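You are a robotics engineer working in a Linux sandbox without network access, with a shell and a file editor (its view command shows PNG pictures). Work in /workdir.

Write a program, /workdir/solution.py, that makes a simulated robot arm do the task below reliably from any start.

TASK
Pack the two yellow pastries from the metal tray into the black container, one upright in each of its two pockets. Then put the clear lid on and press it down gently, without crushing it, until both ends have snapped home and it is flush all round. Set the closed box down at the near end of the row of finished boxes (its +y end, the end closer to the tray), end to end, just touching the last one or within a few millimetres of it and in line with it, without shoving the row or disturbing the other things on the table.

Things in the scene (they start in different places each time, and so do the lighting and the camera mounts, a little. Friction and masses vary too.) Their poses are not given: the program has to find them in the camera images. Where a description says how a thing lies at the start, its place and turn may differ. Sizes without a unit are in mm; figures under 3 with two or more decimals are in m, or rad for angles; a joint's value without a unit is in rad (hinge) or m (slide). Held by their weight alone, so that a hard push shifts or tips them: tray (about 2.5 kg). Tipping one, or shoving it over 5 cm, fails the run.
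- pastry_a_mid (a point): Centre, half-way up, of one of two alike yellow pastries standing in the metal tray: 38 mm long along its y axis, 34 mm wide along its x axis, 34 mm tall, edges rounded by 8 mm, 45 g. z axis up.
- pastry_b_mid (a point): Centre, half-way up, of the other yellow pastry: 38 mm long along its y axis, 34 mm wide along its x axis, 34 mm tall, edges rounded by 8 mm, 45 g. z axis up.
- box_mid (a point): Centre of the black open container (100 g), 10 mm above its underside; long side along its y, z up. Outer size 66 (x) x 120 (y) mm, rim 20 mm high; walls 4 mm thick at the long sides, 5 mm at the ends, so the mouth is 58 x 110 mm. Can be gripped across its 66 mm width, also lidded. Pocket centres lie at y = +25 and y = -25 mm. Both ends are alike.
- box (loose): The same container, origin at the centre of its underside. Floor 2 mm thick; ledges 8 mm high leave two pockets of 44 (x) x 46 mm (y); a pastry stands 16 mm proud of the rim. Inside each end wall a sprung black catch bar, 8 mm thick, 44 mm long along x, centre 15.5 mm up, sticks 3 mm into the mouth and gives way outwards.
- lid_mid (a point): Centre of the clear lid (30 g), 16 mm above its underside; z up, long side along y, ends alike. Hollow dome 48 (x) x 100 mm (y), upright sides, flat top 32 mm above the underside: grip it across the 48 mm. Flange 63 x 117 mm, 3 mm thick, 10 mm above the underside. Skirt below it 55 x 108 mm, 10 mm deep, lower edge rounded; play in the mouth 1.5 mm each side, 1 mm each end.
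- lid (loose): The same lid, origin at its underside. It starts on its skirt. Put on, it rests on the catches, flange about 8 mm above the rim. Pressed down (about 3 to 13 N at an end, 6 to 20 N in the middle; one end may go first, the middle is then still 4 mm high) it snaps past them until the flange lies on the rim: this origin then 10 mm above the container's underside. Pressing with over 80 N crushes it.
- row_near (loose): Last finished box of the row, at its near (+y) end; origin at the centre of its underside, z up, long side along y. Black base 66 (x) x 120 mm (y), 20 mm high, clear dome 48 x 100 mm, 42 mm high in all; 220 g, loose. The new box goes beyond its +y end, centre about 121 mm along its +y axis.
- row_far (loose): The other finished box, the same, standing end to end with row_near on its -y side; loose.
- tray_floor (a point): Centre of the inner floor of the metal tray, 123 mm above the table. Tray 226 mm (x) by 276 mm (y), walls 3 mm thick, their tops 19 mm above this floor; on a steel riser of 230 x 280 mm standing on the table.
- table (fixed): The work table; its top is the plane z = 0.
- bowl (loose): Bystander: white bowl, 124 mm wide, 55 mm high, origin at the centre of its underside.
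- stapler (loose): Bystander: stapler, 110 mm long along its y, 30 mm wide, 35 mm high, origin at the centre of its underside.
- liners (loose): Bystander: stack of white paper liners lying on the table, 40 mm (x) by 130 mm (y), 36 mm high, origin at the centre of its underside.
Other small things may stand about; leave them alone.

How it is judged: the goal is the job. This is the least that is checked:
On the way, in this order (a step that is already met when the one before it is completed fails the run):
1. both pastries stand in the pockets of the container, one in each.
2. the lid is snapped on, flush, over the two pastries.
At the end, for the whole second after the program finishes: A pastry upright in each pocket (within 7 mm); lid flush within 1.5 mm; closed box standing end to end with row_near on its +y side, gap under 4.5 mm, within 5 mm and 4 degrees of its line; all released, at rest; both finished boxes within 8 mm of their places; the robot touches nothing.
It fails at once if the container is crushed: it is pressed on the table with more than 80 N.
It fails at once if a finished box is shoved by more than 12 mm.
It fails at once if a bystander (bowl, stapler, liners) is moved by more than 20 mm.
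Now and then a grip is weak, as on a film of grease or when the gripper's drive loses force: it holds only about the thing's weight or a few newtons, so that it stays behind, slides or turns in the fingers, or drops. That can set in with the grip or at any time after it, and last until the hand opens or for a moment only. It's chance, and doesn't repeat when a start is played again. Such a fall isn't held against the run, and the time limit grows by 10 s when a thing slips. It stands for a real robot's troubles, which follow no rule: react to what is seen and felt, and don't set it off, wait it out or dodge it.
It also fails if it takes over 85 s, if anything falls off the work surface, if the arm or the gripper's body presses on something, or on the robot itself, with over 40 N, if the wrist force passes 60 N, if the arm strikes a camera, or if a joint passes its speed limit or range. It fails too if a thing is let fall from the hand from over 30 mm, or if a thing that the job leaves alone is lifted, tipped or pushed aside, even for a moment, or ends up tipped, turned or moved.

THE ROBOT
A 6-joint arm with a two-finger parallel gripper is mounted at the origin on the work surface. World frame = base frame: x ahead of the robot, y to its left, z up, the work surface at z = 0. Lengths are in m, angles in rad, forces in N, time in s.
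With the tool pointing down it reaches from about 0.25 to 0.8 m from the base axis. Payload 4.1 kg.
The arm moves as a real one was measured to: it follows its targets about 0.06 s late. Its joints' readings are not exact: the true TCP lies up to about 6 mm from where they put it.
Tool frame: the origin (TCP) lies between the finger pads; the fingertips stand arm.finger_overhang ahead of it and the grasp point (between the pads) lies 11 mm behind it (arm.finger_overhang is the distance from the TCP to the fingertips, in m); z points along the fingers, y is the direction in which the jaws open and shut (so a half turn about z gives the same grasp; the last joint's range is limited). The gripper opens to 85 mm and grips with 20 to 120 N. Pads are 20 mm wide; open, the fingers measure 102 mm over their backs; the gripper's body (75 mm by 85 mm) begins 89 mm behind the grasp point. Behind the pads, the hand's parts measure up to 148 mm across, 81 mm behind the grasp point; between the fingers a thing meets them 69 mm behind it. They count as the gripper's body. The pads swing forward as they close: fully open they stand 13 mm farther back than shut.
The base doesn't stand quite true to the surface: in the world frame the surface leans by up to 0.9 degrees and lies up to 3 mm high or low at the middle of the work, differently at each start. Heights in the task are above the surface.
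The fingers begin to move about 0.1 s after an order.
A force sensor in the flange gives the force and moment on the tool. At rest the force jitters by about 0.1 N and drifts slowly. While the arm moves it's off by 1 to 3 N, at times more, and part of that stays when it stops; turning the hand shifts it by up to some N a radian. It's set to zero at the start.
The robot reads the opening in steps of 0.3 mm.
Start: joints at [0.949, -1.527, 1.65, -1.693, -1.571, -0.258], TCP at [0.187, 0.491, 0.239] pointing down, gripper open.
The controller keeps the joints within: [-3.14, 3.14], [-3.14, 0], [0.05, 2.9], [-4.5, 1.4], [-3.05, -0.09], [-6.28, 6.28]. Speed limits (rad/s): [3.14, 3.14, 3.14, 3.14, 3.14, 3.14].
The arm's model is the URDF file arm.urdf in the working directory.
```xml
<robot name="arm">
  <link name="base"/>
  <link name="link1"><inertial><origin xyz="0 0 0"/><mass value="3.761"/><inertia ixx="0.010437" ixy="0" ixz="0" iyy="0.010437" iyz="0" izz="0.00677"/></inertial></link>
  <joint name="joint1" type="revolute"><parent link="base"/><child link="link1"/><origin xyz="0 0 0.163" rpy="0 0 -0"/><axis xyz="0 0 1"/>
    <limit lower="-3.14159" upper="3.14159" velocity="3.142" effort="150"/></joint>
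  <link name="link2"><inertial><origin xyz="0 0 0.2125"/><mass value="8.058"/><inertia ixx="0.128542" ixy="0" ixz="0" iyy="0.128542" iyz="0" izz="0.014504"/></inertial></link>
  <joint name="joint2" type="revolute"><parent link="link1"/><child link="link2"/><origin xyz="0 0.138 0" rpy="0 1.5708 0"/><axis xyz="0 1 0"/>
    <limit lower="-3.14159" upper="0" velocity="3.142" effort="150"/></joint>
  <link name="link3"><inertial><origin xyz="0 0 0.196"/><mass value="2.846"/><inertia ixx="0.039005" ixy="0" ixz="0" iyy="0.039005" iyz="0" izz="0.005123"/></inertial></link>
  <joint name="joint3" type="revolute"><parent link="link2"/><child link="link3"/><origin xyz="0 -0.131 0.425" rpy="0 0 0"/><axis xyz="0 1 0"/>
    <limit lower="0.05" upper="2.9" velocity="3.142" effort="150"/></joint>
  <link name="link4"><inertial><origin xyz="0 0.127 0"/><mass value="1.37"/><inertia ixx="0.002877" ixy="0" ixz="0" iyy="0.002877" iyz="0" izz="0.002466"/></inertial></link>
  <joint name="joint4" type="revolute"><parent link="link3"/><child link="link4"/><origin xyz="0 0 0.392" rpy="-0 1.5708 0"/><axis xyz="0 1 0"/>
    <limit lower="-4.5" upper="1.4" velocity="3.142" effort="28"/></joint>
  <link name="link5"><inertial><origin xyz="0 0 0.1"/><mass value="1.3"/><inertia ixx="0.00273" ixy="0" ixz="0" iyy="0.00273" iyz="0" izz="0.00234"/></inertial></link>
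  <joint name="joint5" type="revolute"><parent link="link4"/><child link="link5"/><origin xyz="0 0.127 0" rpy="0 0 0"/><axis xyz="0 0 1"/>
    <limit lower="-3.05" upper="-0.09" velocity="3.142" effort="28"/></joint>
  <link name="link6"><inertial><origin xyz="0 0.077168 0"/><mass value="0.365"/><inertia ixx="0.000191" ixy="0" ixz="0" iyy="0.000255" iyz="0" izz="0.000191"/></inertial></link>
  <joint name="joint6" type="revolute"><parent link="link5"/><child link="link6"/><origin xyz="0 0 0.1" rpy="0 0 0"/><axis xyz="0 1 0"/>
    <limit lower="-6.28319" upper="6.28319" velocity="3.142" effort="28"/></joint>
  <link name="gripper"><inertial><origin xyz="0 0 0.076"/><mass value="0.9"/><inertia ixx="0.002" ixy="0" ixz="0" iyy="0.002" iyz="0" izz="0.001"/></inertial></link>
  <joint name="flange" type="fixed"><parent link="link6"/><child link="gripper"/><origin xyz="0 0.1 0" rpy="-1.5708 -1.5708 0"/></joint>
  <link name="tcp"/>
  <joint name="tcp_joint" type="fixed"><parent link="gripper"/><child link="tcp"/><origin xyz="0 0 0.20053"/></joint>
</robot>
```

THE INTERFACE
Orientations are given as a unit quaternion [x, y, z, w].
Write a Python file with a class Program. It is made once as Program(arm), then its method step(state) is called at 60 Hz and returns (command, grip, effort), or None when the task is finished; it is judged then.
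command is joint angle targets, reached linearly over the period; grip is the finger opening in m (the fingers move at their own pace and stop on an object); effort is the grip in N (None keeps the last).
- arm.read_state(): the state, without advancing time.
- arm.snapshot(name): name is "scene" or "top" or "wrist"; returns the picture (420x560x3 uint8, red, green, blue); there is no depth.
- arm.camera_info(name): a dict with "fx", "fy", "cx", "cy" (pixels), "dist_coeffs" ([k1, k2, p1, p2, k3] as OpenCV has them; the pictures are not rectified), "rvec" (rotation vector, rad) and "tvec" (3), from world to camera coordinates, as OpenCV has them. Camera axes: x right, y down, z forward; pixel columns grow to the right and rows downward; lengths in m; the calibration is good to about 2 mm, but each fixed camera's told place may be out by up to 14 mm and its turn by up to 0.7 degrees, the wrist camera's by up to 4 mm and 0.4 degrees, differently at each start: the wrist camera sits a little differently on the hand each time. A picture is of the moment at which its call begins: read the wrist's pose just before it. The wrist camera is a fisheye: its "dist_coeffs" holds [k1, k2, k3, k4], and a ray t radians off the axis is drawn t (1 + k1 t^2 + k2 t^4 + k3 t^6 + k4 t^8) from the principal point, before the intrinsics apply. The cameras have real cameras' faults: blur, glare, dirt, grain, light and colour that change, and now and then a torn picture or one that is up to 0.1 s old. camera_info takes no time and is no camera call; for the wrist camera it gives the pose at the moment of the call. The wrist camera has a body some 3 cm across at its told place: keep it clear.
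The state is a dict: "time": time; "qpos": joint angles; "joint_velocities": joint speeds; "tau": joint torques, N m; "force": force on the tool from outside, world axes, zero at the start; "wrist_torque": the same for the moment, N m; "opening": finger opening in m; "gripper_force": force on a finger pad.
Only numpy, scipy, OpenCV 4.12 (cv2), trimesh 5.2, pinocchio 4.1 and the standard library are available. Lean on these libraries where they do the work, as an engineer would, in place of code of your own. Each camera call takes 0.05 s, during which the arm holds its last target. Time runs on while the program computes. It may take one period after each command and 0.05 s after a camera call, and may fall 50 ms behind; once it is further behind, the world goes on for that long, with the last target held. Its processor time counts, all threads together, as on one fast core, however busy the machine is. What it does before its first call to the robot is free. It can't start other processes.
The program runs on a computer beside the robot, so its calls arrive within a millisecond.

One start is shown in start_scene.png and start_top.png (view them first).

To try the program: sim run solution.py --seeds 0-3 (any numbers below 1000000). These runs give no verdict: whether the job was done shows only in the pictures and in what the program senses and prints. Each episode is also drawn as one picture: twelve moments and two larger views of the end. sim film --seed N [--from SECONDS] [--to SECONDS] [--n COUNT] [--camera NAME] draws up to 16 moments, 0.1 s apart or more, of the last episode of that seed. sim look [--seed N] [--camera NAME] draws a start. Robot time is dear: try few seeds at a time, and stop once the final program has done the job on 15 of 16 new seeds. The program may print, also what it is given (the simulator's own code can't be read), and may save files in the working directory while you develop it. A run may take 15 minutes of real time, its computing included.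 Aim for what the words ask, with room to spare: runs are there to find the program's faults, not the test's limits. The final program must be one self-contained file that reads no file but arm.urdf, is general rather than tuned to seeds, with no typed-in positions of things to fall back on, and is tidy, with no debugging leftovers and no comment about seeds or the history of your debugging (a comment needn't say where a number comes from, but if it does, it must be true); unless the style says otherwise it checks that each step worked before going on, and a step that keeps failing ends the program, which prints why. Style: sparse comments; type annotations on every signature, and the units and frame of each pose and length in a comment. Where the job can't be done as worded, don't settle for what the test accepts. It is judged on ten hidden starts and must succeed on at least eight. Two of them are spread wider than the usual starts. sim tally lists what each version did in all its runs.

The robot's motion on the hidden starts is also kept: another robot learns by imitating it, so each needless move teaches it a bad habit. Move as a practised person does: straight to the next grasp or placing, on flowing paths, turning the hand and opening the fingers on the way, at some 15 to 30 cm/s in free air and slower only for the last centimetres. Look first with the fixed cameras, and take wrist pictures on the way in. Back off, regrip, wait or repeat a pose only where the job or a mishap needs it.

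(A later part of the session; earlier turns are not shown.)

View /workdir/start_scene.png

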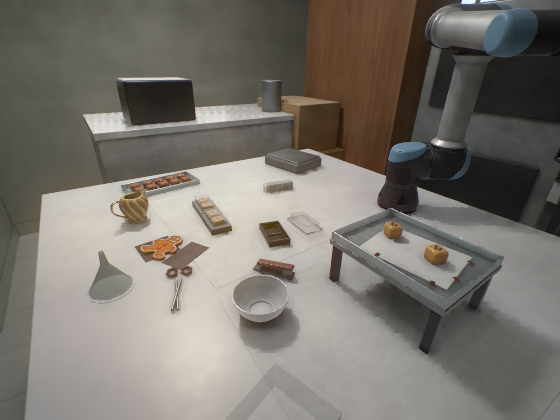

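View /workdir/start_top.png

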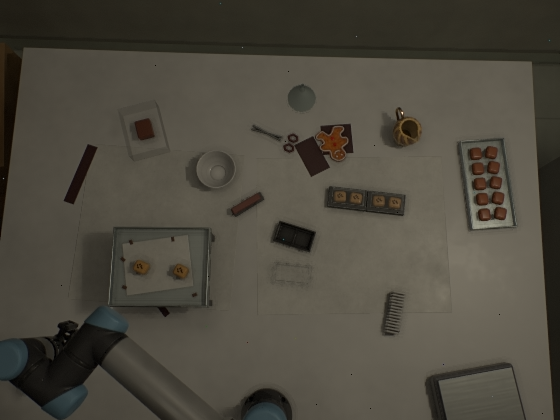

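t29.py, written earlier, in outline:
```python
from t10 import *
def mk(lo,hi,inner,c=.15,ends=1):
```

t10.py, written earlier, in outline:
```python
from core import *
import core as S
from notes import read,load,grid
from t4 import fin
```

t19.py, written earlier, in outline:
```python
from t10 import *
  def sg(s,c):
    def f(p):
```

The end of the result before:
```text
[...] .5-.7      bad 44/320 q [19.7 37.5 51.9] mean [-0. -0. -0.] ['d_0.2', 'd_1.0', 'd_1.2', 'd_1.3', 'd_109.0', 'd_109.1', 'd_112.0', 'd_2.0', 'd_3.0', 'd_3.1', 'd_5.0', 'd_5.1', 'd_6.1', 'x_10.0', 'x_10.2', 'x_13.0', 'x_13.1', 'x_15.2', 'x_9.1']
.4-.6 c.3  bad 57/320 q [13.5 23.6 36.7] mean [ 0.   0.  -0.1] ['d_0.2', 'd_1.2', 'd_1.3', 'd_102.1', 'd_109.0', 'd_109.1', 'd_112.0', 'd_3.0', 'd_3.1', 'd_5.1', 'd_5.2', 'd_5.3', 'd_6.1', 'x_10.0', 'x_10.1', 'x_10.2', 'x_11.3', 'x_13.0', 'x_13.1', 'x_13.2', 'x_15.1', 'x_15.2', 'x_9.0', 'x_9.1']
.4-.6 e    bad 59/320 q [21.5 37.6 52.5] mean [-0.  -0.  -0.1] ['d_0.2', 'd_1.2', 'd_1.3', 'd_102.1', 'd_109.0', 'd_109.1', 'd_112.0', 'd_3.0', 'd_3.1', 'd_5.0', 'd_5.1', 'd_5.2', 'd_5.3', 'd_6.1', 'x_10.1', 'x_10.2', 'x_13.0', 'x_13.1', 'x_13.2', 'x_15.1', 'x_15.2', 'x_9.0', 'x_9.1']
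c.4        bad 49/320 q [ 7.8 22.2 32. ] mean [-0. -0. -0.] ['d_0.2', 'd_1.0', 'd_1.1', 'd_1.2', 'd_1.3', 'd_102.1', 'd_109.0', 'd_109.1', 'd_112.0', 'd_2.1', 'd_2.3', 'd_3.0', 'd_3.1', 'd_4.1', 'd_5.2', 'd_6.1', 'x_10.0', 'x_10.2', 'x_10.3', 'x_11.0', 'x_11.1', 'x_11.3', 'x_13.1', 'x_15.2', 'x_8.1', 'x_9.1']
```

```bash
cd /workdir && cat > t30.py <<'EOF'
from t29 import *
import time
rng=np.random.default_rng(0);G=[[frame([*(rng.uniform(-1,1,3)*[.015,.015,.008])],rng.uniform(-.15,.15)) for _ in range(4)] for _ in V]
def multi(v,m,T,zs=(-.007,0,.007),zr=.005):
    out=[]
    for z in zs:
        p,_=fit(v,m,T@frame([0,0,z]),[.022,.022,0,0,0,.176]);out.append(fit(v,m,p,[.004,.004,zr,0,0,.03]))
    return max(out,key=lambda a:a[1])
def multi2(v,m,T): return fin(best_fit(v,m,[T@frame([0,0,z]) for z in(-.008,-.004,0,.004,.008)],[.022,.022,0,0,0,.176],[.002,.002,.004,0,0,.02]))
def multi3(v,m,T): return fin(best_fit(v,m,[T@frame([0,0,z]) for z in(-.007,0,.007)],[.022,.022,0,0,0,.176],[.003,.003,.005,0,0,.02]))
if __name__=='__main__':
 for F in (multi,multi2,multi3):
  for k,m in {'old':box_model,'.5-.7':mk(.5,.7,True),'.45-.8':mk(.45,.8,True)}.items():
    bad=[];Q=[];t=time.process_time()
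    for (f,j,v,T),g in zip(V,G):
        qt=fit(v,m,T,[.001,.001,.002,0,0,.01])[1]
        for d in g:
            p,q=F(v,m,T@d);e=between(T,p)[:3,3]*1e3;Q.append(q)
            if np.hypot(*e[:2])>2 or abs(e[2])>5: bad.append(f'{f}.{j}{e.round().astype(int)}{q*100:.0f}/{qt*100:.0f}')
    print(f'{F.__name__} {k:10s} bad {len(bad)}/{len(Q)} q',np.percentile(Q,[0,5,50])*100,f'{(time.process_time()-t)/len(Q)*1e3:.0f}ms',list({b.split('[')[0]:b for b in bad}.values()))
EOF
python3 t30.py
```

```text
multi old        bad 24/320 q [35.2 43.8 53.3] 95ms ['d_0.2[ 0 -6  0]56/57', 'd_1.2[ 0 -5  0]51/38', 'd_1.3[0 5 0]49/31', 'd_2.1[-4  0  0]35/40', 'd_3.1[ -3  -3 -15]47/31', 'd_103.3[-2  0 13]43/39', 'x_10.0[4 0 0]43/57', 'x_11.2[ -4   0 -22]50/50', 'x_13.1[ 0 -3 -2]47/53', 'x_14.2[-2  0 15]56/55', 'x_15.2[ 0 -5  0]50/59']
multi .5-.7      bad 31/320 q [35.2 41.7 52.8] 83ms ['d_0.2[ 0 -6  0]56/57', 'd_1.2[ 0 -5  0]51/37', 'd_1.3[0 5 0]49/29', 'd_3.1[ -3  -3 -15]47/24', 'd_5.1[ 0 -5  1]43/48', 'x_9.1[ 0 -4 -1]35/37', 'x_11.2[ -4   0 -22]50/50', 'x_13.0[ 0 -2 -4]44/46', 'x_13.1[ 0 -5  0]43/39', 'x_14.2[-2  0 15]55/55', 'x_15.2[ 0 -7  0]38/58']
multi .45-.8     bad 27/320 q [36.  41.3 52.8] 74ms ['d_0.2[ 0 -6  0]56/57', 'd_1.2[ 0 -5  0]51/37', 'd_1.3[0 5 0]48/30', 'd_3.1[ -3  -3 -15]47/25', 'd_5.1[ 0 -5  1]42/47', 'x_9.1[ 0 -3 -2]37/35', 'x_13.0[  1   2 -11]42/45', 'x_13.1[ 0 -5  0]42/37', 'x_14.2[-2  0 15]55/55', 'x_15.2[ 0 -7  0]38/58']
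multi2 old        bad 30/320 q [35.3 41.8 52.9] 39ms ['d_0.2[ 0 -6  0]56/57', 'd_1.2[ 0 -5  1]51/38', 'd_1.3[0 5 0]51/31', 'd_2.1[-4  0  0]35/40', 'd_2.2[-2  0 15]42/45', 'd_3.1[ -3  -3 -15]46/31', 'd_4.1[  2 -11  15]42/52', 'd_109.0[ 1 -4  5]50/60', 'd_109.1[ 1 -5  6]49/53', 'd_112.2[ 0 -5  0]58/60', 'x_10.0[4 0 0]43/57', 'x_11.1[-1  6 -8]37/47', 'x_13.1[  2   9 -13]43/53', 'x_14.0[ 0 -4  5]44/56', 'x_14.2[-2  0 15]56/55', 'x_15.2[ 0 -5  0]48/59']
multi2 .5-.7      bad 35/320 q [34.5 40.7 52.5] 43ms ['d_0.2[ 0 -6  0]56/57', 'd_1.2[ 0 -5  1]52/37', 'd_1.3[0 5 0]51/29', 'd_2.1[-4  0  0]35/40', 'd_2.2[-2  0 15]44/45', 'd_3.1[ -3  -3 -15]46/24', 'd_4.1[ 2 -7 10]38/52', 'd_109.0[ 1 -4  5]49/60', 'd_109.1[ 1 -4  6]49/53', 'x_9.1[ 0 -5  0]36/37', 'x_11.1[-1  6 -8]37/47', 'x_13.0[ 0 -5  0]42/46', 'x_13.1[ 0 -3 -3]44/39', 'x_14.0[ 0 -4  5]44/56', 'x_14.2[-2  0 15]55/55', 'x_15.2[ 0 -7 -1]38/58']
multi2 .45-.8     bad 29/320 q [35.1 40.7 52.4] 41ms ['d_0.2[ 0 -6  0]56/57', 'd_1.2[ 0 -5  0]51/37', 'd_1.3[0 5 0]48/30', 'd_3.1[ -3  -3 -15]46/25', 'd_109.1[ 1 -4  6]49/53', 'x_9.1[ 0 -5 -1]35/35', 'x_11.1[-1  6 -8]37/47', 'x_13.0[ 0 -5  0]41/45', 'x_13.1[ 0 -3 -3]43/37', 'x_14.0[ 0 -4  5]43/56', 'x_14.2[-2  0 15]55/55', 'x_15.2[ 0 -7  0]38/58']
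multi3 old        bad 45/320 q [28.8 39.7 52.8] 55ms ['d_0.2[ 0 -6  0]56/57', 'd_1.2[ 0 -5  1]51/38', 'd_1.3[0 5 0]51/31', 'd_2.1[-4  0  0]35/40', 'd_2.2[-2  0 15]42/45', 'd_3.1[-5 -6  1]49/31', 'd_6.0[ 3 -8 12]41/52', 'd_6.1[ 0  5 -7]36/49', 'd_7.0[-2 -7 12]50/54', 'd_7.3[ 1  4 -7]37/49', 'd_103.1[-2 -7 10]35/42', 'd_103.3[ 0  0 -5]29/39', 'd_109.0[ 1 -4  5]50/60', 'd_109.1[ 1 -5  6]49/53', 'd_109.2[  2  -1 -15]50/57', 'x_10.0[4 0 0]43/57', 'x_11.0[ 0 -3  4]40/46', 'x_11.1[-1  7 -9]37/47', 'x_12.1[ 2 -2  9]43/55', 'x_13.1[ 0 -3 -2]47/53', 'x_14.3[-2  0 14]42/51', 'x_15.1[-1 -4  6]35/42', 'x_15.2[ 0 -5  0]48/59', 'x_15.3[-1  0  9]37/52']
multi3 .5-.7      bad 46/320 q [27.7 38.3 52.2] 60ms ['d_0.2[ 0 -6  0]56/57', 'd_0.3[ -2   6 -12]36/52', 'd_1.2[ 0 -5  1]51/37', 'd_1.3[0 5 0]51/29', 'd_3.1[-5 -6  1]49/24', 'd_6.3[ -2   6 -11]35/53', 'd_7.0[-2 -7 12]47/54', 'd_7.3[ 1  4 -7]37/49', 'd_103.1[ 2 -2 10]36/42', 'd_103.3[  1   0 -11]28/39', 'd_109.0[ 1 -4  5]50/60', 'd_109.1[ 1 -4  6]49/53', 'd_109.2[  2  -1 -15]50/57', 'x_9.0[  1   2 -10]38/44', 'x_9.1[ 0 -5 -1]36/37', 'x_11.1[-1  7 -9]37/47', 'x_13.0[ 0 -5  0]42/46', 'x_13.1[ 0 -3 -3]43/39', 'x_14.0[  1   7 -11]38/56', 'x_14.1[ 1  7 -9]35/46', 'x_14.3[-2  0 14]41/51', 'x_15.2[ 0 -7  0]38/58']
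multi3 .45-.8     bad 46/320 q [28.  38.2 52.2] 58ms ['d_0.2[ 0 -6  0]56/57', 'd_0.3[ -2   6 -13]36/52', 'd_1.2[ 0 -5  1]51/37', 'd_1.3[0 5 0]48/30', 'd_2.1[ 1  2 -9]28/40', 'd_3.1[-5 -6  1]49/25', 'd_6.1[-1  5 -7]38/48', 'd_6.3[ -2   6 -11]35/54', 'd_7.0[-2 -7 12]45/54', 'd_7.3[ 1  4 -7]37/49', 'd_103.1[ 2 -2 10]35/42', 'd_103.3[ 0  0 -5]33/39', 'd_109.0[ 1 -4  5]49/60', 'd_109.1[ 1 -4  6]49/53', 'd_109.2[  2  -1 -15]50/57', 'x_9.0[  1   2 -10]37/44', 'x_9.1[ 0 -5 -1]35/35', 'x_11.1[-1  7 -9]37/47', 'x_13.0[ 0 -5  0]41/45', 'x_13.1[ 0 -3 -3]43/37', 'x_14.1[ 1  7 -9]35/46', 'x_14.3[-2  0 14]41/51', 'x_15.2[ 0 -7  0]38/58']
```

```bash
cd /workdir && cat > t31.py <<'EOF'
from t30 import *
import sys
V[:]=[a for a in V if a[0] not in('d_1',) and (a[0],a[1])!=('d_3',1)]
G=[[frame([*(rng.uniform(-1,1,3)*[.015,.015,.008])],rng.uniform(-.15,.15)) for _ in range(3)] for _ in V]
def outer(sig,off,cap,e):
    R=ring(*BOX_HALF,BOX_RIM);L=np.vstack([pieces(R[k:k+2],.015 if k%2==0 else .015/e) for k in range(4)])
    def f(p):
        g=gaussian_filter1d(np.log(p+off),sig/SAMPLE,order=1)/SAMPLE*sig*2.5
        return np.clip(g/cap,0,1)
    return lambda v,T:Edges(L,v.grey,f)
def run(v,m,T,zs):
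    p,q=fin(best_fit(v,m,[T@frame([0,0,z]) for z in zs],[.022,.022,0,0,0,.176],[.004,.004,.008,0,0,.03]))
    return p,fit(v,box_model,p,[.002,.002,.004,0,0,.015])
if __name__=='__main__':
 for a in [(1.,.05,.9,1),(1.,.05,.9,2),(1.5,.05,1.,1),(1.5,.05,1.,2),(.8,.05,.6,1.5),(1.5,.3,.7,1.5),(1.,.0,1.5,1.5)]:
  for zs in ((0,),(-.006,.006)):
    m=outer(*a);bad=[];Q=[];E=[]
    for (f,j,v,T),g in zip(V,G):
        for d in g:
            p0,(p,q)=run(v,m,T@d,zs);e=between(T,p)[:3,3]*1e3;Q.append(q);E.append(between(T,p0)[:3,3]*1e3)
            if np.hypot(*e[:2])>2 or abs(e[2])>5: bad.append(f'{f}.{j}{e.round().astype(int)}')
    print(a,zs,f'bad {len(bad)}/{len(Q)} coarse bias',np.median(E,0),list({b.split('[')[0]:b for b in bad}.values()))
EOF
python3 t31.py
```

```text
(1.0, 0.05, 0.9, 1) (0,) bad 69/225 coarse bias [ 0.  -0.1 -0. ] ['d_0.1[4 0 1]', 'd_2.1[-4  0  0]', 'd_3.0[  0 -11   0]', 'd_3.2[0 6 0]', 'd_3.3[-4  0  0]', 'd_4.1[  3   7 -10]', 'd_5.1[ 2 -5  0]', 'd_5.2[0 6 0]', 'd_5.3[ 0 -5  0]', 'd_6.1[-1  5 -7]', 'd_6.2[ 0 -4  0]', 'd_7.1[-4  0  0]', 'd_7.3[-4  0  0]', 'd_102.3[ 0 -5 -1]', 'd_109.0[ 0 -3  5]', 'd_109.1[ 1 -5  6]', 'd_112.0[ 0 -6 -4]', 'd_112.1[ 0 -9  0]', 'x_8.2[ 0 -3  0]', 'x_9.1[ 0 -4 -1]', 'x_10.0[ 6  4 -8]', 'x_10.1[4 0 0]', 'x_10.2[  2   6 -16]', 'x_10.3[4 0 0]', 'x_11.0[ 0 -3  4]', 'x_11.2[ -4   0 -23]', 'x_11.3[-6  0 -1]', 'x_12.0[ -1   9 -15]', 'x_13.0[ 0 -4 -2]', 'x_13.1[ 2 -6  0]', 'x_13.2[  1   6 -15]', 'x_13.3[  1   7 -15]', 'x_14.1[-4  0  0]', 'x_15.1[ 1  6 -8]', 'x_15.2[  0 -14   0]']
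(1.0, 0.05, 0.9, 1) (-0.006, 0.006) bad 66/225 coarse bias [ 0. -0. -0.] ['d_0.0[ 2  1 -2]', 'd_0.1[4 0 1]', 'd_0.2[ 0 -6  0]', 'd_2.1[ 3  1 -2]', 'd_2.3[ 0  6 -1]', 'd_3.0[ 0 -7 -1]', 'd_3.2[0 6 0]', 'd_3.3[ -3   6 -12]', 'd_4.1[  3   7 -10]', 'd_4.2[ -3 -15 -23]', 'd_5.1[ 2 -6  1]', 'd_5.2[0 6 0]', 'd_7.1[ -2  10 -14]', 'd_7.3[-4  0  0]', 'd_109.0[ 1 -4  5]', 'd_109.1[ 5 -5  6]', 'd_109.2[  2  -1 -15]', 'd_109.3[4 0 0]', 'd_112.0[  1   3 -19]', 'd_112.1[ -2  11 -15]', 'x_8.1[  2   8 -13]', 'x_9.0[ 0 -5  1]', 'x_9.1[  1   2 -10]', 'x_10.1[  2   8 -10]', 'x_10.2[  2   6 -16]', 'x_10.3[ 5 -4  9]', 'x_11.3[ -4   0 -20]', 'x_12.1[ 1  7 -9]', 'x_13.0[  1   2 -11]', 'x_13.1[ 2 -3 -2]', 'x_13.3[  1   7 -15]', 'x_14.0[ 0 -4  5]', 'x_14.1[-4 -4  6]', 'x_15.0[  0   6 -10]', 'x_15.3[ -2  -1 -15]']
(1.0, 0.05, 0.9, 2) (0,) bad 72/225 coarse bias [ 0. -0.  0.] ['d_0.1[4 0 1]', 'd_0.2[ 0 -6  0]', 'd_2.1[-4  0  0]', 'd_3.0[  0 -10   0]', 'd_3.2[0 6 0]', 'd_3.3[-4  0  0]', 'd_4.1[-2  2 -3]', 'd_5.1[ 2 -5  0]', 'd_5.2[0 6 0]', 'd_5.3[-1 -1 -8]', 'd_6.1[ 0  6 -8]', 'd_6.2[ 0 -4  0]', 'd_7.1[-4  0  0]', 'd_7.3[-4  0  0]', 'd_109.0[ 1 -4  5]', 'd_109.1[ 5 -5  6]', 'd_109.2[  2  -1 -15]', 'x_8.1[  2  10 -15]', 'x_8.2[ 0 -3  0]', 'x_9.1[ 0 -4 -1]', 'x_10.1[4 0 0]', 'x_10.2[  2   6 -16]', 'x_10.3[4 0 0]', 'x_11.0[ 0 -3  4]', 'x_11.1[-1  7 -9]', 'x_11.2[ -4   0 -23]', 'x_11.3[-6  0 -1]', 'x_12.0[ -1   9 -15]', 'x_13.0[  1   2 -11]', 'x_13.1[ 2 -4 -2]', 'x_13.2[  1   6 -15]', 'x_13.3[  1   7 -15]', 'x_14.1[-4  0  0]', 'x_14.2[0 5 0]', 'x_15.1[ 1  6 -8]', 'x_15.2[  0 -14   0]']
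(1.0, 0.05, 0.9, 2) (-0.006, 0.006) bad 68/225 coarse bias [ 0. -0. -0.] ['d_0.1[4 0 1]', 'd_0.2[ 0 -6  0]', 'd_2.1[ 3 -6  7]', 'd_3.0[ -3   3 -17]', 'd_3.2[0 6 0]', 'd_3.3[-4  0  0]', 'd_4.0[  2   7 -11]', 'd_4.1[  3   7 -10]', 'd_4.2[ -3 -15 -23]', 'd_5.0[  1   1 -11]', 'd_5.1[ -3   2 -15]', 'd_5.2[0 6 0]', 'd_5.3[  2  -1 -15]', 'd_6.1[ 1 -4  6]', 'd_7.1[-3  7 -9]', 'd_7.3[-4  0  0]', 'd_103.3[-5  0  4]', 'd_109.0[ 1 -4  5]', 'd_109.1[ 5 -5  6]', 'd_109.2[  2  -1 -15]', 'd_112.1[ -2  10 -14]', 'x_8.1[ 1 -4  6]', 'x_9.1[  2   3 -12]', 'x_10.1[  2   8 -10]', 'x_10.2[0 6 0]', 'x_10.3[4 0 0]', 'x_11.0[ 0 -3  4]', 'x_11.3[-6  0 -1]', 'x_13.0[  1   2 -11]', 'x_13.1[ 2 -3 -3]', 'x_13.3[  1   7 -15]', 'x_14.0[ 0 -4  5]', 'x_14.1[-4 -4  6]', 'x_14.2[0 5 0]', 'x_15.0[  0   6 -10]', 'x_15.1[ 1  6 -8]']
(1.5, 0.05, 1.0, 1) (0,) bad 63/225 coarse bias [ 0.1 -0.1 -0.3] ['d_0.1[4 0 1]', 'd_2.1[-4  0  0]', 'd_3.0[  0 -10  -1]', 'd_3.2[0 6 0]', 'd_3.3[-4  0  0]', 'd_4.1[-1  7 -9]', 'd_5.1[ -3   3 -15]', 'd_5.2[0 6 0]', 'd_5.3[ 0 -5  0]', 'd_6.1[-1  5 -7]', 'd_6.2[ 0 -4  0]', 'd_7.1[-4  0  0]', 'd_7.3[-4  0  0]', 'd_109.0[ 1 -4  5]', 'd_109.1[ 1 -5  6]', 'd_112.0[ 2 -7 -2]', 'd_112.1[ 0 -8  0]', 'x_8.0[ -3   5 -14]', 'x_8.1[  2  10 -15]', 'x_9.1[  0   2 -10]', 'x_10.0[ 6  4 -8]', 'x_10.1[4 0 0]', 'x_10.2[ 1  7 -6]', 'x_10.3[4 0 0]', 'x_11.1[ 0  2 -3]', 'x_12.0[0 5 0]', 'x_12.1[ 0  5 -3]', 'x_13.0[  1   2 -10]', 'x_13.1[ 2 -6  0]', 'x_13.3[  1   6 -15]', 'x_14.1[-4  0  0]', 'x_15.1[-1  6 -8]', 'x_15.2[  0 -14   0]']
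(1.5, 0.05, 1.0, 1) (-0.006, 0.006) bad 68/225 coarse bias [ 0.1 -0.1 -0.4] ['d_0.2[ 0 -6  0]', 'd_2.1[ 3  1 -3]', 'd_2.3[-1 -6 12]', 'd_3.0[ 0 -8  0]', 'd_3.2[0 6 0]', 'd_3.3[ -3   6 -12]', 'd_5.1[ -3   2 -15]', 'd_5.2[0 6 0]', 'd_6.1[-1  5 -7]', 'd_7.1[ -2   3 -16]', 'd_7.2[0 6 0]', 'd_7.3[-4  0  0]', 'd_102.0[-1  6 -9]', 'd_109.0[ 1 -4  5]', 'd_109.1[ 1 -4  6]', 'd_109.2[  2  -1 -15]', 'd_112.0[ -2   7 -11]', 'd_112.1[ -2   9 -12]', 'x_8.0[ -4  -1 -17]', 'x_8.1[  2  10 -15]', 'x_9.0[ 0 -6  2]', 'x_9.1[ 2 -6  0]', 'x_10.0[ 6  4 -8]', 'x_10.1[4 0 0]', 'x_10.2[  2   6 -16]', 'x_10.3[ 5 -4  9]', 'x_11.3[ -4   0 -18]', 'x_12.0[  0   8 -13]', 'x_12.1[ 0  5 -3]', 'x_13.0[  1   2 -11]', 'x_13.1[ 0 -3 -3]', 'x_13.3[  1   6 -15]', 'x_14.0[ 0 -4  5]', 'x_14.1[-4 -4  6]', 'x_15.0[  0   6 -10]']
(1.5, 0.05, 1.0, 2) (0,) bad 65/225 coarse bias [ 0.1 -0.1 -0.1] ['d_0.1[4 0 0]', 'd_2.1[-4  0  0]', 'd_3.0[  0 -10  -1]', 'd_3.2[0 6 0]', 'd_3.3[-4  0  0]', 'd_5.0[  1   2 -17]', 'd_5.1[ -3   3 -15]', 'd_5.2[0 6 0]', 'd_5.3[ 0 -5  0]', 'd_6.1[ 0  6 -8]', 'd_6.2[ 0 -4  0]', 'd_7.1[-4  0  0]', 'd_7.3[-4  0  0]', 'd_102.1[ 0 -3  0]', 'd_109.0[ 1 -4  5]', 'd_109.1[ 1 -5  6]', 'd_109.2[  2  -1 -15]', 'x_8.0[ -3   6 -15]', 'x_8.1[  2  10 -15]', 'x_9.1[ 0  2 -9]', 'x_10.1[4 0 0]', 'x_10.2[ 1  7 -5]', 'x_10.3[4 0 0]', 'x_11.1[-1  7 -9]', 'x_12.0[ -1   9 -15]', 'x_12.1[ 0  6 -6]', 'x_13.0[  1   2 -11]', 'x_13.1[ 2 -6  0]', 'x_13.3[  1   6 -15]', 'x_14.0[ 0 -4  5]', 'x_14.1[-4  0  0]', 'x_15.1[ 1  6 -8]', 'x_15.2[  0 -14   0]']
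(1.5, 0.05, 1.0, 2) (-0.006, 0.006) bad 71/225 coarse bias [ 0.1 -0.1 -0.2] ['d_0.1[4 0 1]', 'd_2.1[ 3 -6  6]', 'd_2.3[-4  0  0]', 'd_3.0[  0 -10  -1]', 'd_3.2[0 6 0]', 'd_3.3[-4  0  0]', 'd_5.0[  1   2 -17]', 'd_5.1[ 0 -5  0]', 'd_5.2[0 6 0]', 'd_5.3[-1 -1 -8]', 'd_6.0[-1  6 -9]', 'd_6.1[ 0  5 -7]', 'd_7.1[-4  0  0]', 'd_7.3[-4  0  0]', 'd_109.0[ 1 -4  5]', 'd_109.1[ 1 -5  6]', 'd_109.2[  2  -1 -15]', 'd_112.0[-8  3 -8]', 'd_112.1[ -2  10 -13]', 'd_112.3[ -2   5 -12]', 'x_8.0[ -3   6 -15]', 'x_8.1[  2  10 -15]', 'x_9.1[  1   2 -10]', 'x_10.0[4 0 0]', 'x_10.1[  2   8 -11]', 'x_10.2[  2   6 -16]', 'x_10.3[4 0 0]', 'x_11.1[ 1 -5  7]', 'x_11.3[-6  0 -1]', 'x_12.1[  1   7 -10]', 'x_13.0[  1   2 -11]', 'x_13.1[ 0 -3 -3]', 'x_13.3[  1   7 -15]', 'x_14.0[ -3   8 -12]', 'x_14.1[-4 -4  6]', 'x_15.0[ 2  6 -9]']
(0.8, 0.05, 0.6, 1.5) (0,) bad 65/225 coarse bias [ 0.   0.  -0.6] ['d_0.1[4 0 0]', 'd_2.1[-4  0  0]', 'd_3.0[  0 -11   0]', 'd_3.2[0 6 0]', 'd_3.3[-4  0  0]', 'd_4.1[4 0 0]', 'd_5.1[ 2 -5  0]', 'd_5.2[0 6 0]', 'd_5.3[ -2   0 -11]', 'd_6.1[-1  7 -8]', 'd_6.2[ 0 -4  0]', 'd_7.1[-4  0  0]', 'd_7.3[-4  0  0]', 'd_102.3[ 0 -5 -1]', 'd_109.0[ 1 -4  5]', 'd_109.1[ 5 -5  6]', 'd_109.2[  2  -1 -15]', 'd_112.1[ 0 -8  0]', 'x_8.0[ -4  -1 -17]', 'x_9.1[ 0 -4 -1]', 'x_10.0[  2   3 -17]', 'x_10.1[4 0 0]', 'x_10.2[0 6 0]', 'x_10.3[4 0 0]', 'x_11.0[ 0 -2  3]', 'x_11.3[-6  0 -1]', 'x_12.0[ -1   9 -15]', 'x_13.0[  1   2 -11]', 'x_13.1[ 2 -4 -2]', 'x_13.2[  1   6 -15]', 'x_13.3[  1   7 -15]', 'x_14.1[-4 -4  6]', 'x_15.1[ 1  6 -8]', 'x_15.2[  0 -14   0]']
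(0.8, 0.05, 0.6, 1.5) (-0.006, 0.006) bad 61/225 coarse bias [ 0.   0.  -0.5] ['d_0.1[4 0 1]', 'd_0.2[ 0 -6  0]', 'd_2.1[ 3  1 -2]', 'd_3.2[0 6 0]', 'd_3.3[-4  0  0]', 'd_5.1[ -3   3 -15]', 'd_5.2[0 6 0]', 'd_5.3[ 0 -1 -6]', 'd_7.1[ -2   3 -16]', 'd_7.3[-4  0  0]', 'd_102.1[ 0 -4  2]', 'd_109.0[ 1 -4  5]', 'd_109.1[ 1 -5  6]', 'd_109.2[  2  -1 -15]', 'd_112.1[ -3   4 -17]', 'd_112.3[ -2   6 -12]', 'x_9.1[  2   3 -12]', 'x_10.1[4 0 0]', 'x_10.2[0 6 0]', 'x_10.3[4 0 0]', 'x_11.0[ 0 -3  4]', 'x_11.3[-6  0 -1]', 'x_12.1[  2   9 -13]', 'x_12.2[  2  -1 -16]', 'x_12.3[  1   5 -10]', 'x_13.0[  1   2 -11]', 'x_13.1[  2   4 -12]', 'x_14.0[ 0 -4  6]', 'x_14.1[-4 -4  6]', 'x_15.0[  2   6 -10]', 'x_15.1[ 1  6 -8]']
(1.5, 0.3, 0.7, 1.5) (0,) bad 47/225 coarse bias [ 0.1 -0.1  0.3] ['d_0.2[ 0 -6  0]', 'd_2.1[-4  0  0]', 'd_3.0[ -1 -10   2]', 'd_3.2[ 0 -4  0]', 'd_5.0[ 0 -5  1]', 'd_5.1[-3  1 -8]', 'd_5.2[0 6 0]', 'd_5.3[-2 -1 -9]', 'd_6.1[-1  6 -7]', 'd_6.2[ 0 -4  0]', 'd_109.0[ 1 -4  5]', 'd_109.1[ 1 -5  6]', 'x_8.2[ 0 -3  0]', 'x_9.1[  0   2 -10]', 'x_10.1[4 0 0]', 'x_10.2[ 1  7 -5]', 'x_10.3[4 0 0]', 'x_11.1[-1  3 -4]', 'x_13.0[  1   2 -10]', 'x_13.1[ 2 -4 -1]', 'x_14.0[ 0 -4  5]', 'x_14.1[-1 -4  6]', 'x_15.1[ 1  6 -8]', 'x_15.2[  0 -14   0]']
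(1.5, 0.3, 0.7, 1.5) (-0.006, 0.006) bad 50/225 coarse bias [ 0.1 -0.1  0.2] ['d_0.2[ 0 -6  0]', 'd_2.1[ 3 -6  6]', 'd_3.2[ 0 -5  0]', 'd_3.3[-1 -5 10]', 'd_5.0[  0   1 -11]', 'd_5.1[ 0 -5  1]', 'd_5.2[0 6 0]', 'd_6.1[ 2 -7 10]', 'd_6.2[ 0 -4  0]', 'd_102.1[ 0 -3  0]', 'd_109.0[ 1 -4  5]', 'd_109.1[ 1 -5  6]', 'd_112.1[ -2   9 -14]', 'x_8.1[  2  10 -15]', 'x_9.1[ 0  2 -9]', 'x_10.0[4 0 0]', 'x_10.1[  2   8 -11]', 'x_10.2[0 6 0]', 'x_10.3[ 5 -4  9]', 'x_11.1[ 1 -5  7]', 'x_13.0[  1   2 -10]', 'x_13.1[ 2 -3 -3]', 'x_14.0[  1   7 -11]', 'x_14.1[-1 -4  6]']
(1.0, 0.0, 1.5, 1.5) (0,) bad 104/225 coarse bias [ 0.  -0.  -0.1] ['d_0.1[4 0 1]', 'd_0.3[  2   6 -13]', 'd_2.1[-4  0  0]', 'd_2.2[0 6 0]', 'd_3.0[  0 -10  -1]', 'd_3.2[-4  6  1]', 'd_3.3[-4  0  0]', 'd_4.0[ 1 -4  6]', 'd_4.1[  3   7 -10]', 'd_4.3[-2  2 -6]', 'd_5.0[  1   1 -11]', 'd_5.1[ 2 -5  0]', 'd_5.2[0 6 0]', 'd_5.3[ 0 -5  0]', 'd_6.1[ 0  6 -8]', 'd_6.2[ 0 -4  0]', 'd_7.1[-4  0  0]', 'd_7.2[0 6 0]', 'd_7.3[-4  0  0]', 'd_102.1[ 0 -3  0]', 'd_103.1[-5  0  0]', 'd_103.3[-5  0  4]', 'd_109.0[ 1 -4  5]', 'd_109.1[ 5 -5  6]', 'd_109.2[  2  -1 -15]', 'd_109.3[4 0 0]', 'd_112.0[ 0 -6 -4]', 'd_112.1[-4  0  0]', 'x_8.0[ -4  -1 -17]', 'x_8.1[  2  10 -15]', 'x_8.2[ 1 -4  5]', 'x_9.1[ 0 -4 -1]', 'x_10.0[ 0 -6 -2]', 'x_10.1[4 0 0]', 'x_10.2[ 1  9 -5]', 'x_10.3[4 0 0]', 'x_11.0[ 0 -3  4]', 'x_11.1[-1  4 -6]', 'x_11.2[ -4   0 -23]', 'x_11.3[-6  0 -1]', 'x_12.0[ -1   9 -15]', 'x_12.1[  2   9 -13]', 'x_12.2[  2   5 -16]', 'x_12.3[ 0 -8  0]', 'x_13.0[  1   2 -11]', 'x_13.1[ 2 -6  1]', 'x_13.2[0 6 0]', 'x_13.3[  1   0 -16]', 'x_14.1[-4  0  0]', 'x_14.3[-4  0  0]', 'x_15.1[ 1  6 -8]', 'x_15.2[  0 -14   0]']
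(1.0, 0.0, 1.5, 1.5) (-0.006, 0.006) bad 105/225 coarse bias [ 0.  -0.  -0.1] ['d_0.0[ 2  1 -2]', 'd_0.1[4 0 1]', 'd_2.1[ 3  2 -3]', 'd_3.0[-4 -5 -4]', 'd_3.2[-4  6  1]', 'd_3.3[ -3   6 -12]', 'd_4.0[  2   7 -11]', 'd_4.1[4 0 0]', 'd_4.2[ -3 -15 -23]', 'd_4.3[-4  0  0]', 'd_5.0[  1   2 -13]', 'd_5.1[ -3   3 -15]', 'd_5.2[0 6 0]', 'd_5.3[ 0 -5  0]', 'd_6.0[-1  6 -9]', 'd_6.1[  1  13 -16]', 'd_7.1[ -2   3 -16]', 'd_7.2[0 6 0]', 'd_7.3[-4  0  0]', 'd_102.0[-1  6 -9]', 'd_102.1[ 0 -3  0]', 'd_103.3[-5  0  4]', 'd_109.0[ 4 -4  6]', 'd_109.1[  2  -2 -11]', 'd_109.2[  2  -1 -15]', 'd_109.3[4 0 0]', 'd_112.0[ -3   7 -11]', 'd_112.1[ -2  10 -14]', 'd_112.3[ -2   5 -11]', 'x_8.1[  2  10 -15]', 'x_8.3[  2  11 -17]', 'x_9.1[ 0 -6  1]', 'x_10.1[  2   3 -16]', 'x_10.2[0 6 0]', 'x_10.3[ 5 -4  9]', 'x_11.0[ 0 -3  4]', 'x_11.1[-6  0  0]', 'x_11.3[ -4   0 -19]', 'x_12.1[  2  10 -13]', 'x_12.2[  2   5 -16]', 'x_12.3[  2  -1 -15]', 'x_13.0[  1   2 -11]', 'x_13.1[ 2 -3 -3]', 'x_13.2[  1   6 -15]', 'x_13.3[  1   7 -15]', 'x_14.0[ 0 -4  5]', 'x_14.1[-4 -4  6]', 'x_14.2[0 5 0]', 'x_14.3[-4  0  0]', 'x_15.0[  0   6 -10]', 'x_15.3[ -2  -1 -15]']
```

```bash
cd /workdir && cat > t32.py <<'EOF'
from t31 import *
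def slide(v,T,z): return View.slide(v,T,z)
def wide(v,m,T): return fit(v,m,T,[.022,.022,0,0,0,.176])[0]
def A(v,m,T): return fit(v,m,wide(v,m,T),[.004,.004,.012,0,0,.03])
def B(v,m,T): return fit(v,m,wide(v,m,T),[.006,.011,.012,0,0,.03])
def Cg(dz,pen,sy=.008):
    def C(v,m,T):
        p=wide(v,m,T);z=T[2,3]
        r=[fit(v,m,slide(v,p,z+d),[.006,sy,0.0,0,0,.03]) for d in dz]
        p=max(r,key=lambda a:a[1]-pen*((a[0][2,3]-z)/.01)**2)[0]
        return fit(v,m,p,[.0015,.002,.003,0,0,.01])
    C.__name__=f'C{len(dz)},{pen},{sy}';return C
if __name__=='__main__':
 for F in (A,B,Cg(np.arange(-.008,.009,.004),.02),Cg(np.arange(-.009,.0091,.003),.02),Cg(np.arange(-.009,.0091,.003),.02,.012)):
  for k,m in {'old':box_model,'.45-.8':mk(.45,.8,True)}.items():
    bad=[];Q=[];t=time.process_time()
    for (f,j,v,T),g in zip(V,G):
        qt=fit(v,m,T,[.001,.001,.002,0,0,.01])[1]
        for d in g:
            p,q=F(v,m,T@d);e=between(T,p)[:3,3]*1e3;Q.append(q)
            if np.hypot(*e[:2])>2 or abs(e[2])>5: bad.append(f'{f}.{j}{e.round().astype(int)}{q*100:.0f}/{qt*100:.0f}')
    print(f'{F.__name__} {k:10s} bad {len(bad)}/{len(Q)} k0:{sum(".0[" in b for b in bad)} q',np.percentile(Q,[0,5,50])*100,f'{(time.process_time()-t)/len(Q)*1e3:.0f}ms',list({b.split('[')[0]:b for b in bad}.values()))
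EOF
python3 t32.py
```

```text
A old        bad 17/225 k0:2 q [32.1 40.9 53.1] 42ms ['d_0.2[ 0 -6  0]56/57', 'd_2.3[-1 -5 10]35/45', 'd_4.0[ 3 -5  8]32/56', 'd_4.2[  0 -18   0]40/59', 'd_5.0[-1 -7 11]41/63', 'd_5.1[ 0 -5  0]48/60', 'd_6.1[-1  6 -8]42/49', 'd_6.2[ 0 -5  0]50/57', 'd_7.1[-2 -9 12]44/49', 'd_109.1[ 0 -3 -2]41/53', 'd_112.2[ 0 -5  0]58/60', 'x_14.1[-1 -4  6]38/46', 'x_14.2[0 5 0]43/55', 'x_15.2[  0 -14   0]42/59']
A .45-.8     bad 22/225 k0:4 q [33.9 39.6 52.8] 44ms ['d_0.2[ 0 -6  0]56/57', 'd_4.0[ 2 -1  1]42/56', 'd_4.2[  0 -16   0]35/59', 'd_5.0[ 0 -5  0]46/60', 'd_5.1[ 0 -5  1]42/47', 'd_6.1[-1  6 -8]41/48', 'd_6.2[ 0 -4  0]44/56', 'd_7.1[-2 -8 11]38/49', 'x_9.1[  2   3 -11]36/35', 'x_10.2[0 6 0]48/54', 'x_13.0[ 0 -2 -4]43/45', 'x_13.1[ 0 -3 -3]45/37', 'x_14.1[-1 -4  6]38/46', 'x_14.2[0 5 0]43/55', 'x_15.2[  0 -16   0]35/58']
B old        bad 8/225 k0:1 q [34.7 42.7 53.2] 49ms ['d_0.2[ 0 -6  0]56/57', 'd_4.2[ 0 -5  0]46/59', 'd_6.1[-1  5 -7]35/49', 'd_109.0[ 1 -4  5]47/60', 'x_15.2[ 0 -5  0]48/59']
B .45-.8     bad 9/225 k0:0 q [33.5 39.7 52.8] 50ms ['d_0.2[ 0 -6  0]56/57', 'd_4.2[  0 -16   0]35/59', 'd_6.1[-1  7 -8]41/48', 'x_13.1[ 0 -3 -3]44/37', 'x_15.2[  0 -16   0]35/58']
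C5,0.02,0.008 old        bad 5/225 k0:0 q [38.8 42.1 53.4] 55ms ['d_0.2[ 0 -6  0]56/57', 'd_4.2[  0 -19   0]40/59', 'x_15.2[  0 -14   0]42/59']
C5,0.02,0.008 .45-.8     bad 10/225 k0:1 q [34.3 40.3 52.8] 60ms ['d_0.2[ 0 -6  0]56/57', 'd_4.2[  0 -17   0]34/59', 'x_9.1[ 0 -5 -1]35/35', 'x_13.0[  1   2 -10]44/45', 'x_13.1[ 0 -3 -3]44/37', 'x_15.2[  0 -16   0]35/58']
C7,0.02,0.008 old        bad 8/225 k0:0 q [38.4 42.9 53.4] 57ms ['d_0.2[ 0 -6  0]56/57', 'd_4.2[  0 -19   0]40/59', 'd_103.3[-2  0 13]43/39', 'x_14.2[-2  0 15]56/55', 'x_15.2[  0 -14   0]42/59']
C7,0.02,0.008 .45-.8     bad 13/225 k0:2 q [34.3 40.2 52.8] 73ms ['d_0.2[ 0 -6  0]56/57', 'd_4.2[  0 -17   0]34/59', 'd_6.1[-1  6 -8]40/48', 'x_9.1[ 0 -3 -2]37/35', 'x_13.0[  1   2 -10]44/45', 'x_13.1[ 0 -3 -3]43/37', 'x_14.2[-2  0 15]55/55', 'x_15.2[  0 -16   0]35/58']
C7,0.02,0.012 old        bad 8/225 k0:0 q [38.2 44.5 53.4] 68ms ['d_0.2[ 0 -6  0]56/57', 'd_4.2[ 0 -5  0]48/59', 'd_103.3[ 2  0 13]44/39', 'x_14.2[-2  0 15]56/55', 'x_15.2[ 0 -5  0]49/59']
C7,0.02,0.012 .45-.8     bad 11/225 k0:1 q [34.3 40.7 52.8] 70ms ['d_0.2[ 0 -6  0]56/57', 'd_4.2[  0 -17   0]34/59', 'x_9.1[ 0 -3 -2]37/35', 'x_13.0[  1   2 -11]42/45', 'x_13.1[ 0 -3 -3]43/37', 'x_14.2[-2  0 15]55/55', 'x_15.2[  0 -16   0]35/58']
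```

```bash
cd /workdir && cat > t33.py <<'EOF'
from t10 import *
import time
RUNS=[f'd_{i}' for i in (0,2,3,4,5,6,7,102,103,109,112)]+[f'x_{i}' for i in (8,9,10,11,12,13,14,15)]
V=[]
for f in RUNS:
    N=[n for n in read(f,'note') if n[0]=='the row']
    T=N[-1][7]
    if f=='d_109': T=level(T,-.003)@frame([0,.010,0])
    for k,n in enumerate(N if f in('d_109','d_103') else N[:1]):
        v=load(n);p,q=fit(v,finished_model,T,[.002,.003,.004,0,0,.02]);V.append((f,k,v,p))
        if f=='d_109': print(p[:3,3]*1e3,q)
def ladder(v,m,p,z,sx,sy,pen=.02):
    r=[fit(v,m,View.slide(v,p,z+d),[sx,sy,0,0,0,.03]) for d in np.arange(-.008,.009,.004)]
    p=max(r,key=lambda a:a[1]-pen*((a[0][2,3]-z)/.01)**2)[0]
    return fit(v,m,p,[.0015,.002,.003,0,0,.01])
def centre(v,T):
    area=Area(tuple(T[:2,3]),(.09,.09));y=cv2.blur(area.picture(v,v.yellow,T[2,3]+.028),(9,9))
    o=T[:2,1]*POCKET_Y;s=probe(y,*o)+probe(y,*-o)
    s=cv2.GaussianBlur(s,(0,0),1.5)[23:38,23:38];px=np.array(cv2.minMaxLoc(s)[3])+23
    return frame([*(area.corner+CELL*px),T[2,3]],yaw_of(T))
m=finished_model
def A(v,T): return fin(best_fit(v,m,[T],[.018,.018,0,0,0,.1],[.004,.004,.012,0,0,.03]))
def L(v,T): return ladder(v,m,fit(v,m,T,[.018,.018,0,0,0,.1])[0],T[2,3],.006,.008)
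def L12(v,T): return ladder(v,m,fit(v,m,T,[.018,.018,0,0,0,.1])[0],T[2,3],.004,.013)
def Y(v,T): return centre(v,T),0
def YL(v,T): return ladder(v,m,fit(v,m,centre(v,T),[.005,.005,0,0,0,.1])[0],T[2,3],.003,.004)
if __name__=='__main__':
  rng=np.random.default_rng(0);G=[[frame([*(rng.uniform(-1,1,3)*[.013,.013,.007])],rng.uniform(-.07,.07)) for _ in range(6)] for _ in V]
  for F in(A,L,L12,Y,YL):
    bad=[];Q=[];E=[];t=time.process_time()
    for (f,j,v,T),g in zip(V,G):
        for d in g:
            p,q=F(v,T@d);e=between(T,p)[:3,3]*1e3;Q.append(q);E.append(e)
            if np.hypot(*e[:2])>1.5 or abs(e[2])>5: bad.append(f'{f}.{j}{e.round().astype(int)}{q*100:.0f}')
    print(f'{F.__name__} bad {len(bad)}/{len(Q)} q',np.percentile(Q,[0,5,50])*100,np.min(E,0),np.median(E,0),np.max(E,0),f'{(time.process_time()-t)/len(Q)*1e3:.0f}ms',list({b.split('[')[0]:b for b in bad}.values())[:12*(F is not Y)])
  import t19
  m=lid_model;W=[(f,v,T) for f,v,T in t19.V if f!='x_11']+[(f,load(n),n[7]) for f in('d_102','d_103','d_109','x_9','x_10','x_12','x_13','x_14','x_15') for n in [n for n in read(f,'note') if n[0]=='the lid' and n[6]=='lid_model'][:1]]
  def LA(v,T): return fin(best_fit(v,m,[T],[.014,.014,0,0,0,.1],[.003,.003,.007,0,0,.03]))
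  def LL(v,T): return ladder(v,m,fit(v,m,T,[.014,.014,0,0,0,.1])[0],T[2,3],.003,.004,.08)
  def LL2(v,T): return ladder(v,m,fit(v,m,T,[.014,.014,0,0,0,.1])[0],T[2,3],.004,.008,.15)
  G=[[frame([*(rng.uniform(-1,1,3)*[.008,.008,.004])],rng.uniform(-.05,.05)) for _ in range(6)] for _ in W]
  for F in(LA,LL,LL2):
    bad=[]
    for (f,v,T),g in zip(W,G):
        for d in g:
            p,q=F(v,T@d);e=between(T,p)[:3,3]*1e3
            if abs(e[1])>1.5 or abs(e[2])>4: bad.append(f'{f}{e.round().astype(int)}')
    print(F.__name__,len(bad),len(W)*6,list({b.split('[')[0]:b for b in bad}.values()))
EOF
python3 t33.py
```

```text
[ 540.3 -362.5    3.6] 0.6498172308509178
[ 541.7 -361.7  -10. ] 0.5079413959973142
[ 540.2 -362.7    3.4] 0.5943773551031731
A bad 8/138 q [44.6 47.5 58. ] [ -1.5  -8.9 -15.7] [ 0. -0.  0.] [ 1.2  0.2 14. ] 70ms ['d_103.1[ 0 -9  0]45', 'd_109.1[-1 -1 14]60', 'd_109.2[  1  -7 -16]58', 'x_14.0[-1  0 -9]45']
L bad 2/138 q [47.4 51.6 58.2] [-0.1 -8.5 -3.5] [ 0. -0. -0.] [0.3 0.3 0.8] 126ms ['d_109.1[ 0 -8 -2]59']
L12 bad 4/138 q [39.4 51.  58. ] [ -5.2 -10.2  -9.9] [ 0. -0. -0.] [0.1 0.1 0.8] 125ms ['d_109.1[ 0 -8 -2]61', 'x_14.0[ -5 -10 -10]39']
Y bad 111/138 q [0. 0. 0.] [-3.3 -8.8 -6.9] [-0.8 -0.9  0.4] [3.  3.6 7. ] 1ms []
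YL bad 8/138 q [47.4 51.1 58.4] [ -0.1  -8.5 -15.6] [ 0. -0. -0.] [1.2 0.  0.8] 93ms ['d_109.1[ 0 -8 -2]60', 'd_109.2[  1  -7 -16]57']
LA 14 114 ['d_1[ 0 -3  3]', 'd_4[ 0 -2  1]', 'd_102[ 0  3 -1]', 'd_109[ 0  2 -4]', 'x_12[-2 -1  6]', 'x_13[-1 -1  7]', 'x_14[ 0 -2  0]']
LL 21 114 ['x_8[ 1  1 -5]', 'd_102[ 0  3 -1]', 'x_9[-1 -2  7]', 'x_12[-3 -5 10]', 'x_13[-1 -1  8]', 'x_14[-1 -3  5]', 'x_15[-1 -4  9]']
LL2 19 114 ['d_102[ 0  3 -1]', 'd_109[ 0  2 -3]', 'x_9[-1 -2  7]', 'x_10[ 3 -2  4]', 'x_12[-1  0 -4]', 'x_13[-1 -1  8]', 'x_14[-1 -3  5]']
```

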